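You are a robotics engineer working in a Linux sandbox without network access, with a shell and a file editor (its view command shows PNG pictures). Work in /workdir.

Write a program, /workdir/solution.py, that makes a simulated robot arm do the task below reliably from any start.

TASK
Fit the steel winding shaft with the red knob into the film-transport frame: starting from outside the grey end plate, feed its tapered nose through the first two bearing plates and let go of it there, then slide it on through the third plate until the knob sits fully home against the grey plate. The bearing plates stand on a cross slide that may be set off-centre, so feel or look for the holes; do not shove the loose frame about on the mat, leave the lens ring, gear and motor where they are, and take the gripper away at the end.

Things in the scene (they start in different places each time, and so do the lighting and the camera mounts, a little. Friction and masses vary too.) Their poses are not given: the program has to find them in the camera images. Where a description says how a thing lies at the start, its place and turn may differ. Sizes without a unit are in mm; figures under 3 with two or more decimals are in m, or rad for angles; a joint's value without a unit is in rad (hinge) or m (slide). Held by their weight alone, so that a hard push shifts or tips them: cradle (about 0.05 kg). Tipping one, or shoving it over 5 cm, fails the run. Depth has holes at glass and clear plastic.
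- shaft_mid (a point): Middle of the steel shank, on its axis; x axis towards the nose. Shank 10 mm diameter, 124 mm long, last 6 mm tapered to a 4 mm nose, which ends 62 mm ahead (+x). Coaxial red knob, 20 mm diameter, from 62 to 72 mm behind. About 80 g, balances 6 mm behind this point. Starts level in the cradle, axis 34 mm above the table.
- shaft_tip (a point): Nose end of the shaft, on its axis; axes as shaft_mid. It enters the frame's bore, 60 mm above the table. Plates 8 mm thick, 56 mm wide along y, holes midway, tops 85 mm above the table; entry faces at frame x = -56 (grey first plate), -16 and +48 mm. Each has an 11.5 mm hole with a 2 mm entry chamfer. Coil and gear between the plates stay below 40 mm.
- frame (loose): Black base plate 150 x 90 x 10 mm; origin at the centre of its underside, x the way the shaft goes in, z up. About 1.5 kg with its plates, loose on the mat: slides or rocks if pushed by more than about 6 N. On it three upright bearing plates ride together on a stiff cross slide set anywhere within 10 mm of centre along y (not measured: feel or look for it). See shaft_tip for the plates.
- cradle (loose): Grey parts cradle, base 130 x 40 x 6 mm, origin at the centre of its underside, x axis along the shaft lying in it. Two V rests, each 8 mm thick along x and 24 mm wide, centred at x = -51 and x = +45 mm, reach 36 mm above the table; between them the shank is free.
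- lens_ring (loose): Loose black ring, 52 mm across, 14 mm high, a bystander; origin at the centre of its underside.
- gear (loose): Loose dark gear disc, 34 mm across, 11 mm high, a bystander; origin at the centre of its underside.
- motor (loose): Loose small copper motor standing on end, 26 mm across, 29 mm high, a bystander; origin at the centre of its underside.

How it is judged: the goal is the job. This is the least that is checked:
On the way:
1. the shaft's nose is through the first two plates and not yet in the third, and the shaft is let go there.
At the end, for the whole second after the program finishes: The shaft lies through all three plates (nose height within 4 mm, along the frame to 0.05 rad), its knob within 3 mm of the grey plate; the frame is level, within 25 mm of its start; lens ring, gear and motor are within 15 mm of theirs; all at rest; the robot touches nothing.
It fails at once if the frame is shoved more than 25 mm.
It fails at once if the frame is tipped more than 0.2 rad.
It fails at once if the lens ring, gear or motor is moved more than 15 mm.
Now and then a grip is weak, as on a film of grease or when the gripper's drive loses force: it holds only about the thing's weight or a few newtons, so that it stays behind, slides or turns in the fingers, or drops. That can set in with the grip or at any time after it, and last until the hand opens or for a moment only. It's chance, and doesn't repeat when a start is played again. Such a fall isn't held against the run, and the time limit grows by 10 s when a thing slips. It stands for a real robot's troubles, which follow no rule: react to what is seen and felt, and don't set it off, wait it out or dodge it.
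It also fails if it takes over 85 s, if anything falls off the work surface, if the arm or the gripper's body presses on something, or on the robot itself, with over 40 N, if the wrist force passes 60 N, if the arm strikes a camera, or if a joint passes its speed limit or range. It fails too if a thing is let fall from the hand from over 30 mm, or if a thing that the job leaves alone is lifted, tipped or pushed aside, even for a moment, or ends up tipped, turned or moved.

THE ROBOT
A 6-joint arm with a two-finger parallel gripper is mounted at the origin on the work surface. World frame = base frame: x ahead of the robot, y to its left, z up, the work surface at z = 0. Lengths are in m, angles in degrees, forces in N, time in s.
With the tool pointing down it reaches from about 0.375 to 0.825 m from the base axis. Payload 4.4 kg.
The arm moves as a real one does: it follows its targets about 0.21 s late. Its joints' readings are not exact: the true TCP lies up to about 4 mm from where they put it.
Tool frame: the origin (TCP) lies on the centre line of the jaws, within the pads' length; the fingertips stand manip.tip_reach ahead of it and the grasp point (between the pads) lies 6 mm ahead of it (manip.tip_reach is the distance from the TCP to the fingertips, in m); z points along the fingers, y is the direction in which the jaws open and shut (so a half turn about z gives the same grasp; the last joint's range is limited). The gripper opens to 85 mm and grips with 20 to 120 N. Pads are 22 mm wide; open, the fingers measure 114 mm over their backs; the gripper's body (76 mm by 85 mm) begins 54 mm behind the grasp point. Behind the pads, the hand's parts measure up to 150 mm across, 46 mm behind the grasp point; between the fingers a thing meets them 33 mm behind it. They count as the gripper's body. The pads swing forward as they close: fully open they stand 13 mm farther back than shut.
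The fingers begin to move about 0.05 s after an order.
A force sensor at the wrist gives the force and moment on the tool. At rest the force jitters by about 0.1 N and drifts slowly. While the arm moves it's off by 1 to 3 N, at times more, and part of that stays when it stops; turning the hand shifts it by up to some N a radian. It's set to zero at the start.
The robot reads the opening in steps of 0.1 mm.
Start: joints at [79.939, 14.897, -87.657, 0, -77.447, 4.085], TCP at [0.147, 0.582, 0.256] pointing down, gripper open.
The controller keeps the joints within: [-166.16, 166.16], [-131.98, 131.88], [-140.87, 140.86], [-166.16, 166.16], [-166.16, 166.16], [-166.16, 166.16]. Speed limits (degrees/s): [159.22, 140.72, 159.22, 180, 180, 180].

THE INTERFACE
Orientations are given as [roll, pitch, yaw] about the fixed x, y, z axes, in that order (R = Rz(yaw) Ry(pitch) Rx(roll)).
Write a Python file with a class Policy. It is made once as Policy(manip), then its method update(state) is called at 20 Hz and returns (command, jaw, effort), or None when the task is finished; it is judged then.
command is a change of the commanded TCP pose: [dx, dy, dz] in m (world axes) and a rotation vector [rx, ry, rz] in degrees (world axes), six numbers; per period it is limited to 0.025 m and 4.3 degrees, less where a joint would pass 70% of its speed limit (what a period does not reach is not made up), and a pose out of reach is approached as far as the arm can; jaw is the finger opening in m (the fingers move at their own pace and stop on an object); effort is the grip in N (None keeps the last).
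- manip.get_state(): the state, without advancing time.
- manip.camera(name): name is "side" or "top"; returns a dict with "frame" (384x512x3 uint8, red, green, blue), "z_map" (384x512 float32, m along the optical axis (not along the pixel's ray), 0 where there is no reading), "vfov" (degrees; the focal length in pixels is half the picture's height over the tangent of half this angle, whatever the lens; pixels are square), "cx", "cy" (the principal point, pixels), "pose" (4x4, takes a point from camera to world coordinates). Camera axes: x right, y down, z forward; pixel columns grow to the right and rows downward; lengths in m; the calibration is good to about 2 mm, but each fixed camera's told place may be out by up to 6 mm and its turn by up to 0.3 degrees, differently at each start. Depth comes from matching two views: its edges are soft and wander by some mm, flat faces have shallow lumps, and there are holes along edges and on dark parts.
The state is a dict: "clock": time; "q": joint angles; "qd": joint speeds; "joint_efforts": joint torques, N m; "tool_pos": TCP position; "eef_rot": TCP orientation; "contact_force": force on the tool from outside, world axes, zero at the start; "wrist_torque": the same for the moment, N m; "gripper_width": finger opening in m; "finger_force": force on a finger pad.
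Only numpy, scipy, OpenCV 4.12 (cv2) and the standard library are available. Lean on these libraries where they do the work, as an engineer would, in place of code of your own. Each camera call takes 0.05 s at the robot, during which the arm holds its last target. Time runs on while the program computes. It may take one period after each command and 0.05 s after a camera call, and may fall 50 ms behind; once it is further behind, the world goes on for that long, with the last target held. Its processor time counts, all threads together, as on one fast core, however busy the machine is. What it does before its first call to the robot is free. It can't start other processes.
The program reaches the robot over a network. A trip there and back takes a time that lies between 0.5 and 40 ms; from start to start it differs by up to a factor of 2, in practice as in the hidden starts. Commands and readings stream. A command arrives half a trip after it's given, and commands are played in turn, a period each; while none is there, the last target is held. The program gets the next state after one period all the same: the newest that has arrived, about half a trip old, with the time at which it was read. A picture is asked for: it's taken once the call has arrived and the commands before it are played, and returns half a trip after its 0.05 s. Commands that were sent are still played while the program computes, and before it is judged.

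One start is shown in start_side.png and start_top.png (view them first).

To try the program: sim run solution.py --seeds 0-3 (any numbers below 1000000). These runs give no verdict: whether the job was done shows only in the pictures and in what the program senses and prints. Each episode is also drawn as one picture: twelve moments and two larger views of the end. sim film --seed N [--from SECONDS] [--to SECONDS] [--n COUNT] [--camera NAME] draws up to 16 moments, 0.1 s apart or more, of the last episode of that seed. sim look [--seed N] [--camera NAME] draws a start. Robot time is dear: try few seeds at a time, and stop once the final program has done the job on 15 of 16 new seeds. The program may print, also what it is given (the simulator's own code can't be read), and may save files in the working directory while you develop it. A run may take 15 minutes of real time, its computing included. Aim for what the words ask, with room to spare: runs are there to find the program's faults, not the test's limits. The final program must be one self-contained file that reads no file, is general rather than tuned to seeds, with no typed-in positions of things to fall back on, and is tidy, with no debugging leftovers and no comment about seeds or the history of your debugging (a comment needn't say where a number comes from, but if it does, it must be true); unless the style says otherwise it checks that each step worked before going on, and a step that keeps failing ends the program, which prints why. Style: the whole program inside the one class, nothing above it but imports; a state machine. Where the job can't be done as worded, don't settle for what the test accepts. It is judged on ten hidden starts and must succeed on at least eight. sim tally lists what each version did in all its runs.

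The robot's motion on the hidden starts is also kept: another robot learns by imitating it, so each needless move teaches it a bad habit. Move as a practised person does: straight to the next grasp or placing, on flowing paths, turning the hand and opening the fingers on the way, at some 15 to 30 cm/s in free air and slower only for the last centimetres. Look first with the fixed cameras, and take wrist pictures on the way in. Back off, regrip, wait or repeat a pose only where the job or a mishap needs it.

View /workdir/start_side.png

View /workdir/start_top.png

```bash
cd /workdir; ls -la; sim --help; sim run --help; sim look --help; sim film --help; nproc; python3 -c "import numpy, scipy, cv2; print(numpy.__version__, scipy.__version__)"; python3 -c "import matplotlib"
```

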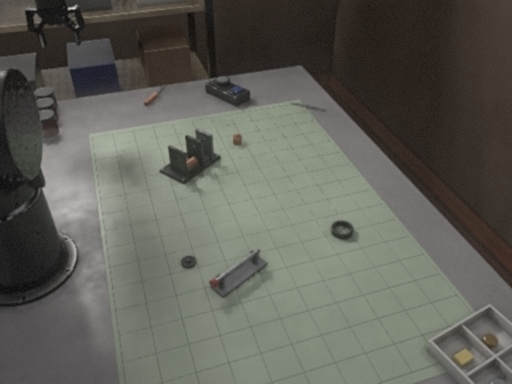

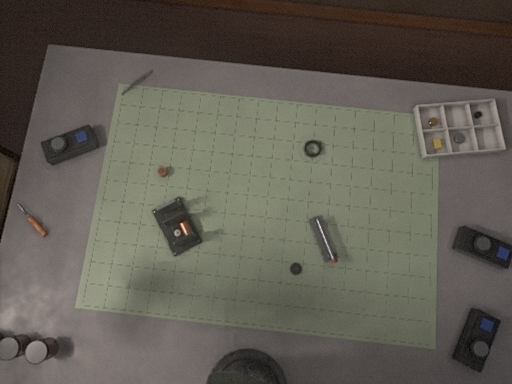

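```text
total 508
drwxr-xr-x  3 agent agent   4096 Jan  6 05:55 .
drwxr-xr-x 23 root  root    4096 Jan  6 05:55 ..
drwxr-xr-x  2 agent agent   4096 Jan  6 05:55 pics
-rw-r--r--  1 agent agent 249088 Jan  1  1970 start_side.png
-rw-r--r--  1 agent agent 256841 Jan  1  1970 start_top.png
usage: sim [-h] {run,look,film,tally} ...

positional arguments:
  {run,look,film,tally}

options:
  -h, --help            show this help message and exit
usage: sim run [-h] [--seeds SEEDS] [--film] program

positional arguments:
  program

options:
  -h, --help     show this help message and exit
  --seeds SEEDS
  --film
usage: sim look [-h] [--seed SEED] [--camera CAMERA]

options:
  -h, --help       show this help message and exit
  --seed SEED
  --camera CAMERA
usage: sim film [-h] [--seed SEED] [--from START] [--to STOP] [--n N]
                [--camera CAMERA]

options:
  -h, --help       show this help message and exit
  --seed SEED
  --from START
  --to STOP
  --n N
  --camera CAMERA
4
2.3.5 1.16.1
Traceback (most recent call last):
  File "<string>", line 1, in <module>
    import matplotlib
ModuleNotFoundError: No module named 'matplotlib'
```

```bash
cd /workdir; mkdir -p data; cat > cap.py <<'E'
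import numpy as np, pickle, time, os
class Policy:
    def __init__(s, manip):
        s.m=manip
        d={'st':manip.get_state()}
        d['top']=[manip.camera('top') for _ in range(4)]
        d['side']=[manip.camera('side') for _ in range(4)]
        print(d['st'], manip.tip_reach, [a for a in dir(manip) if a[0]!='_'])
        for c in('top','side'): print({k:v for k,v in d[c][0].items() if k not in('frame','z_map')})
        n=len(os.listdir('/workdir/data'))
        pickle.dump(d,open('/workdir/data/c%d.pkl'%n,'wb'))
    def update(s,st): return None
E
sim run cap.py --seeds 0-0; ls data pics
```

```text
seed 0: ran (1.75 s)
  peaks (forces smoothed over 0.04 s; joint_speed as a share of its limit): {'wrist_N': 0.03, 'joint_speed': 0.0}
  printed:
    {'clock': 0.0, 'q': array([ 7.99382655e+01,  1.49254416e+01, -8.76866906e+01,  4.70167968e-03,
           -7.74467499e+01,  4.08308517e+00]), 'qd': array([ 0.09606   , -0.063761  , -0.19728182, -0.07379071, -0.17982952,
           -0.00514008]), 'joint_efforts': array([-5.92323061e-05, -5.63432164e+01,  3.60291050e+01, -1.31324015e+00,
            1.22676245e-02,  4.40106642e-03]), 'tool_pos': array([0.14652654, 0.5815391 , 0.25573948]), 'eef_rot': array([-1.79999610e+02,  5.90593021e-02,  7.58598859e+01]), 'contact_force': array([0., 0., 0.]), 'wrist_torque': array([-3.68451068e-05, -5.18422424e-04,  3.13599116e-04]), 'finger_force': 0.0, 'gripper_width': 0.085396} 0.025 ['Unreachable', 'camera', 'get_state', 'tip_reach']
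    {'vfov': 50.728580969552425, 'cx': 259.2293938495519, 'cy': 187.94053621500703, 'pose': array([[-0.02518073, -0.97689792,  0.21221778,  0.29963787],
           [-0.99968035,  0.02508762, -0.00313189, -0.00203883],
           [-0.00226451, -0.2122288 , -0.97721738,  1.16909104],
           [ 0.        ,  0.        ,  0.        ,  1.        ]])}
    {'vfov': 42.90749331039553, 'cx': 256.5890556853432, 'cy': 192.3189365824103, 'pose': array([[ 0.94356049, -0.20470692,  0.26036258,  0.24703194],
           [-0.33113796, -0.59832685,  0.729625  , -0.8353759 ],
           [ 0.00642263, -0.77466126, -0.6323438 ,  0.77205952],
           [ 0.        ,  0.        ,  0.        ,  1.        ]])}
1 run
data:
c0.pkl

pics:
```

```bash
cd /workdir; sim run cap.py --seeds 1-7 | grep -v '^   '; ls data pics; cat > v.py <<'E'
import numpy as np, pickle, cv2, sys
def cloud(c,z=None):
    z=c['z_map'] if z is None else z;f=192/np.tan(np.radians(c['vfov']/2))
    v,u=np.mgrid[:384,:512]
    P=np.stack([(u-c['cx'])/f*z,(v-c['cy'])/f*z,z],-1)
    return P@c['pose'][:3,:3].T+c['pose'][:3,3]
def load(i): return pickle.load(open(f'data/c{i}.pkl','rb'))
if __name__=='__main__':
    ims=[]
    for i in range(8):
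        d=load(i); ims.append(d['top'][0]['frame'][...,::-1]);ims.append(d['side'][0]['frame'][...,::-1])
    cv2.imwrite('pics/all.png',np.vstack([np.hstack(ims[k:k+4]) for k in range(0,16,4)]))
E
python3 v.py
```

View /workdir/pics/all.png

```text
seed 1: ran (1.74 s)
  peaks (forces smoothed over 0.04 s; joint_speed as a share of its limit): {'wrist_N': 0.03, 'joint_speed': 0.0}
  printed:
seed 2: ran (1.75 s)
  peaks (forces smoothed over 0.04 s; joint_speed as a share of its limit): {'wrist_N': 0.03, 'joint_speed': 0.0}
  printed:
seed 3: ran (1.76 s)
  peaks (forces smoothed over 0.04 s; joint_speed as a share of its limit): {'wrist_N': 0.03, 'joint_speed': 0.0}
  printed:
seed 4: ran (1.77 s)
  peaks (forces smoothed over 0.04 s; joint_speed as a share of its limit): {'wrist_N': 0.03, 'joint_speed': 0.0}
  printed:
seed 5: ran (1.75 s)
  peaks (forces smoothed over 0.04 s; joint_speed as a share of its limit): {'wrist_N': 0.03, 'joint_speed': 0.0}
  printed:
seed 6: ran (1.77 s)
  peaks (forces smoothed over 0.04 s; joint_speed as a share of its limit): {'wrist_N': 0.03, 'joint_speed': 0.0}
  printed:
seed 7: ran (1.74 s)
  peaks (forces smoothed over 0.04 s; joint_speed as a share of its limit): {'wrist_N': 0.03, 'joint_speed': 0.0}
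  printed:
7 run
data:
c0.pkl
c1.pkl
c2.pkl
c3.pkl
c4.pkl
c5.pkl
c6.pkl
c7.pkl

pics:
```

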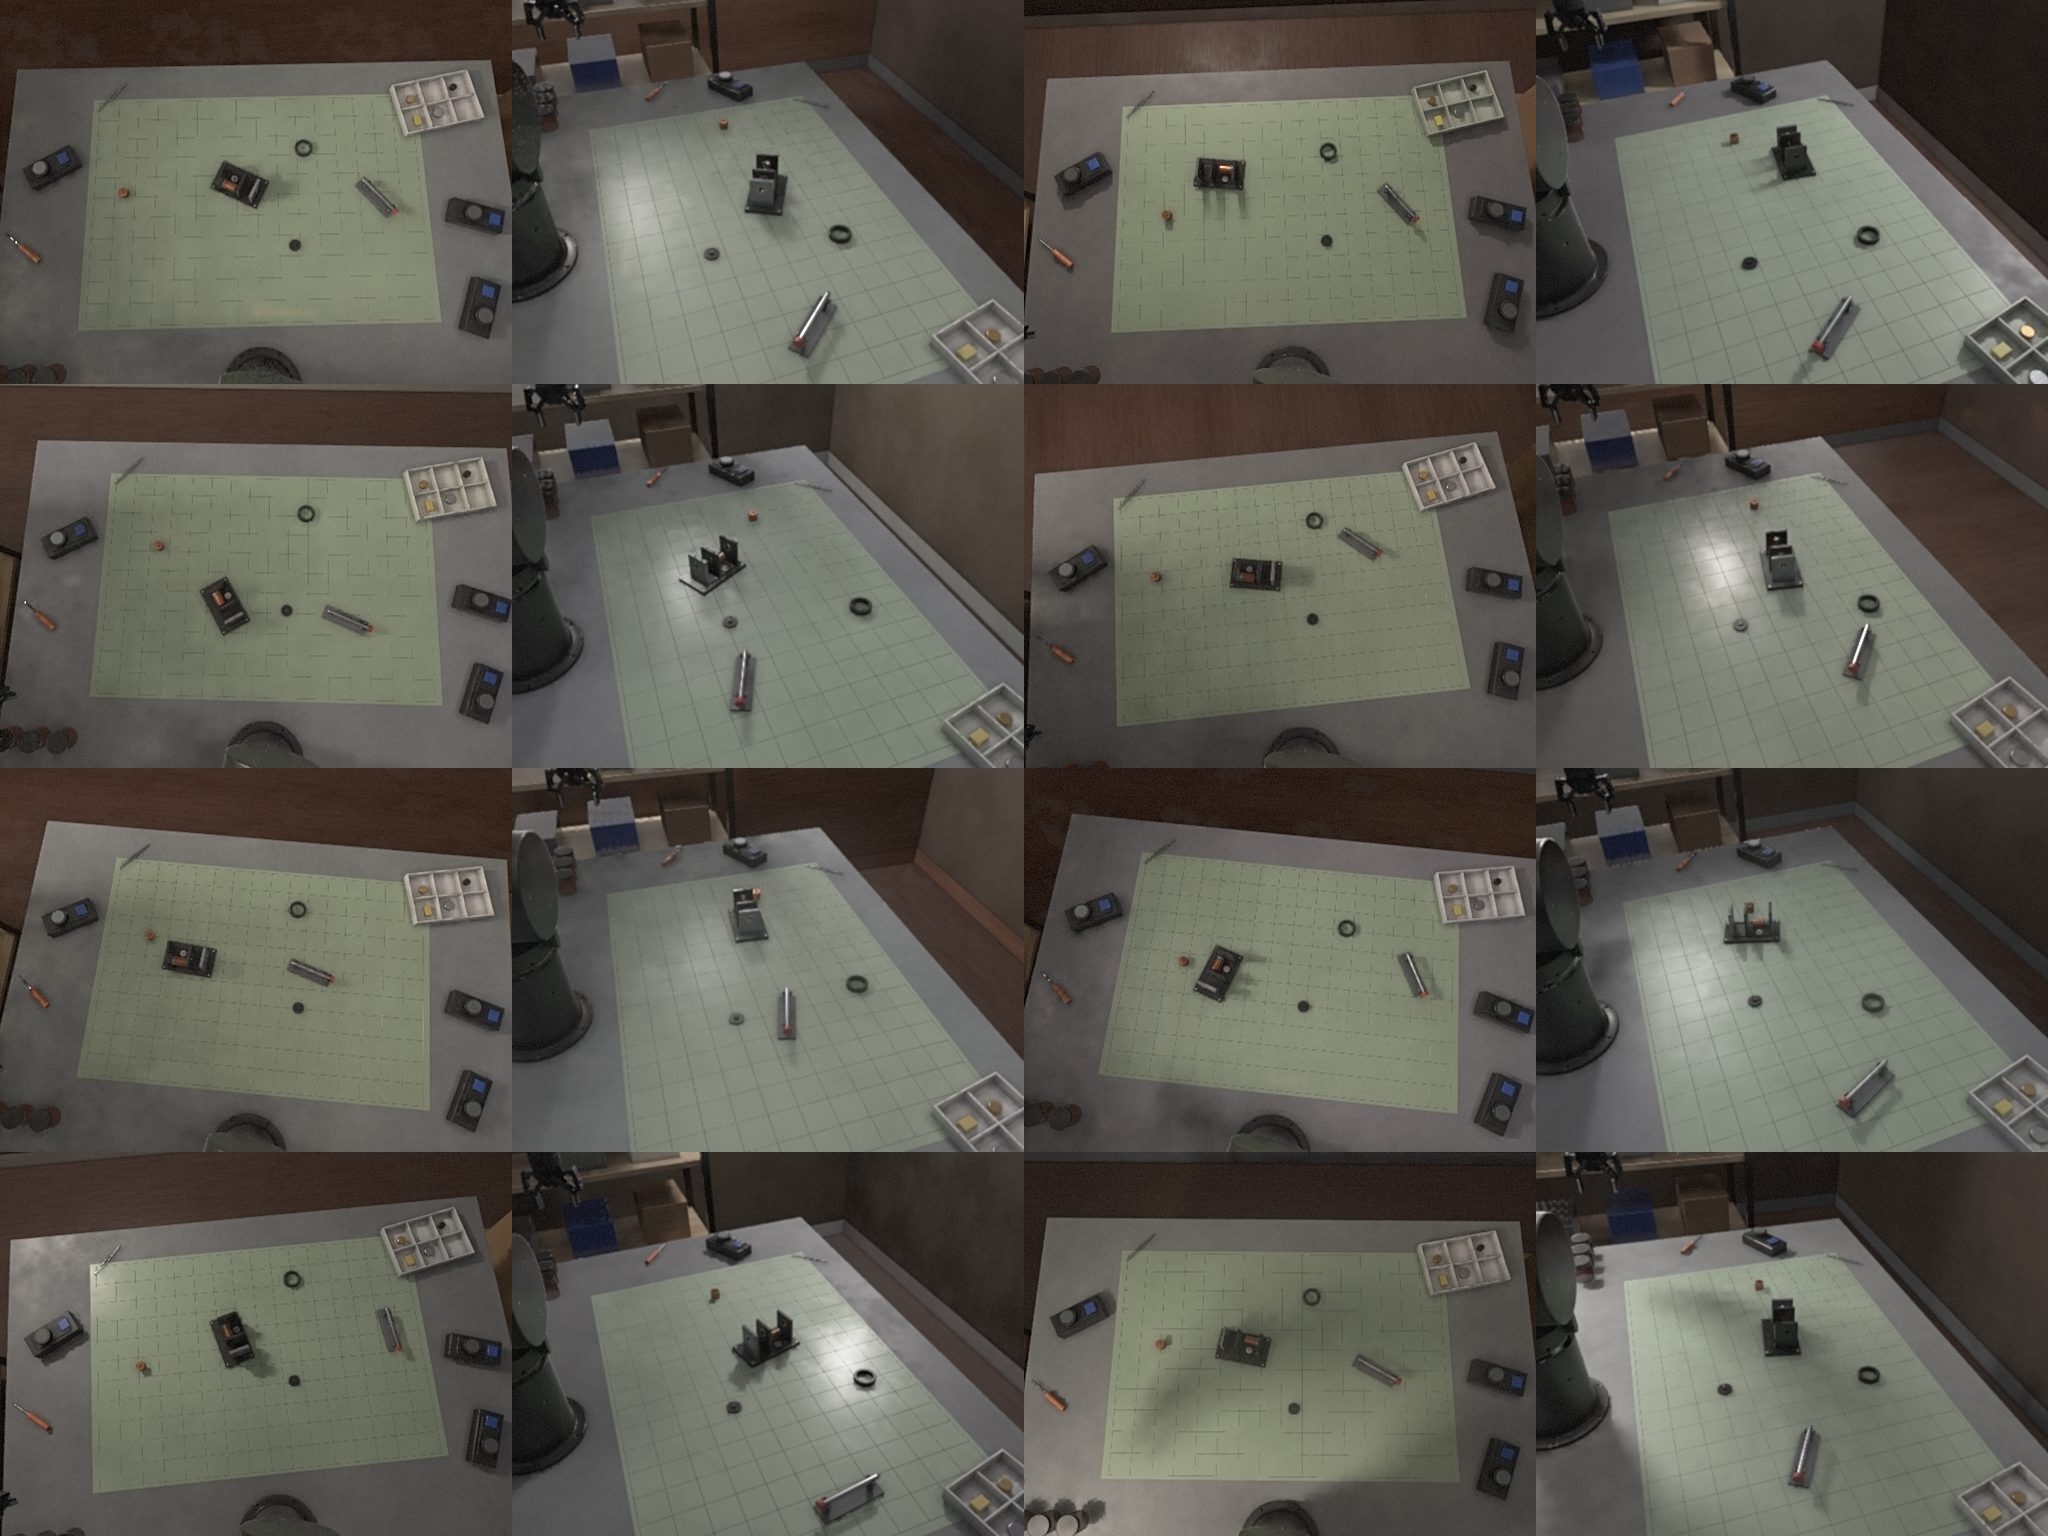

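```bash
cd /workdir; cat > z.py <<'E'
from v import *
loc={0:[(240,185),(254,185),(377,196),(302,322)],1:[(196,173),(258,152),(374,204),(300,326)],2:[(224,221),(203,178),(348,236),(231,296)],5:[(195,205),(216,160),(390,206),(330,318)],7:[(220,194),(246,175),(354,218),(268,305)]}
rows=[]
for i,L in loc.items():
    d=load(i); r=[]
    for k,(u,v) in enumerate(L):
        cs=d[['top','side'][k%2]]
        im=np.mean([c['frame'] for c in cs],0)[...,::-1]
        im=(255*(im/255)**0.7).astype(np.uint8)
        P=cloud(cs[0]); h=np.clip((P[...,2]+.01)/.1*255,0,255).astype(np.uint8); h=cv2.applyColorMap(h,cv2.COLORMAP_JET); h[cs[0]['z_map']==0]=0
        for a in(im,h): r.append(cv2.resize(a[v-42:v+42,u-42:u+42],None,fx=3,fy=3,interpolation=cv2.INTER_NEAREST))
    rows.append(np.hstack(r))
cv2.imwrite('pics/z.png',np.vstack(rows))
d=load(0)
for n in('top','side'):
    a,b=d[n][0],d[n][1]
    m=(a['z_map']>0)&(b['z_map']>0)
    print(n,np.std((a['z_map']-b['z_map'])[150:250,150:350][m[150:250,150:350]]),np.std(a['frame'].astype(float)-b['frame']),(a['pose']-b['pose']).max())
for i in range(8):
    d=load(i)
    for n in('top','side'):
        P=cloud(d[n][0]).reshape(-1,3); m=(abs(P[:,2])<.015)&(abs(P[:,0]-.55)<.25)&(abs(P[:,1])<.45)
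        Q=P[m];A=np.c_[Q[:,0]-.55,Q[:,1],np.ones(len(Q))];w=np.linalg.lstsq(A,Q[:,2],rcond=None)[0]
        print(i,n,np.round(w*1000,1),np.std(A@w-Q[:,2]).round(4),d[n][0]['pose'][:3,3].round(3),round(d[n][0]['vfov'],1))
E
python3 z.py
```

View /workdir/pics/z.png

```text
top 0.0034655733 3.4855220519077053 0.0
side 0.0040138676 2.733177674786868 0.0
0 top [0.3 0.8 5.8] 0.0026 [ 0.3   -0.002  1.169] 50.7
0 side [-3.1  1.8 -2.5] 0.0026 [ 0.247 -0.835  0.772] 42.9
1 top [-0.2  4.9 -1.7] 0.0032 [0.282 0.009 1.19 ] 50.7
1 side [-1.9 -0.7 -1. ] 0.0025 [ 0.247 -0.821  0.786] 42.9
2 top [-2.1 -3.3  0.8] 0.003 [0.307 0.009 1.196] 50.7
2 side [ 0.2 -4.7 -6.8] 0.0029 [ 0.227 -0.812  0.773] 42.9
3 top [3.4 0.2 5.3] 0.0027 [0.294 0.025 1.195] 50.7
3 side [6.  2.2 1.7] 0.0024 [ 0.243 -0.817  0.808] 42.9
4 top [-1.4  0.1 -1.9] 0.0031 [ 0.283 -0.005  1.194] 50.7
4 side [-2.   2.8  2.5] 0.0023 [ 0.262 -0.848  0.801] 42.9
5 top [ 3.5 -0.5 -1.7] 0.003 [ 2.790e-01 -1.000e-03  1.174e+00] 50.7
5 side [-0.2 -0.2  1.5] 0.0025 [ 0.229 -0.84   0.792] 42.9
6 top [-0.1 -0.3  0.3] 0.0029 [0.292 0.02  1.181] 50.7
6 side [0.7 1.9 3.1] 0.0024 [ 0.23  -0.824  0.792] 42.9
7 top [ 0.4 -4.3  4.9] 0.0027 [ 0.319 -0.006  1.184] 50.7
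7 side [ 3.5 -0.7  1.5] 0.0024 [ 0.247 -0.835  0.785] 42.9
```

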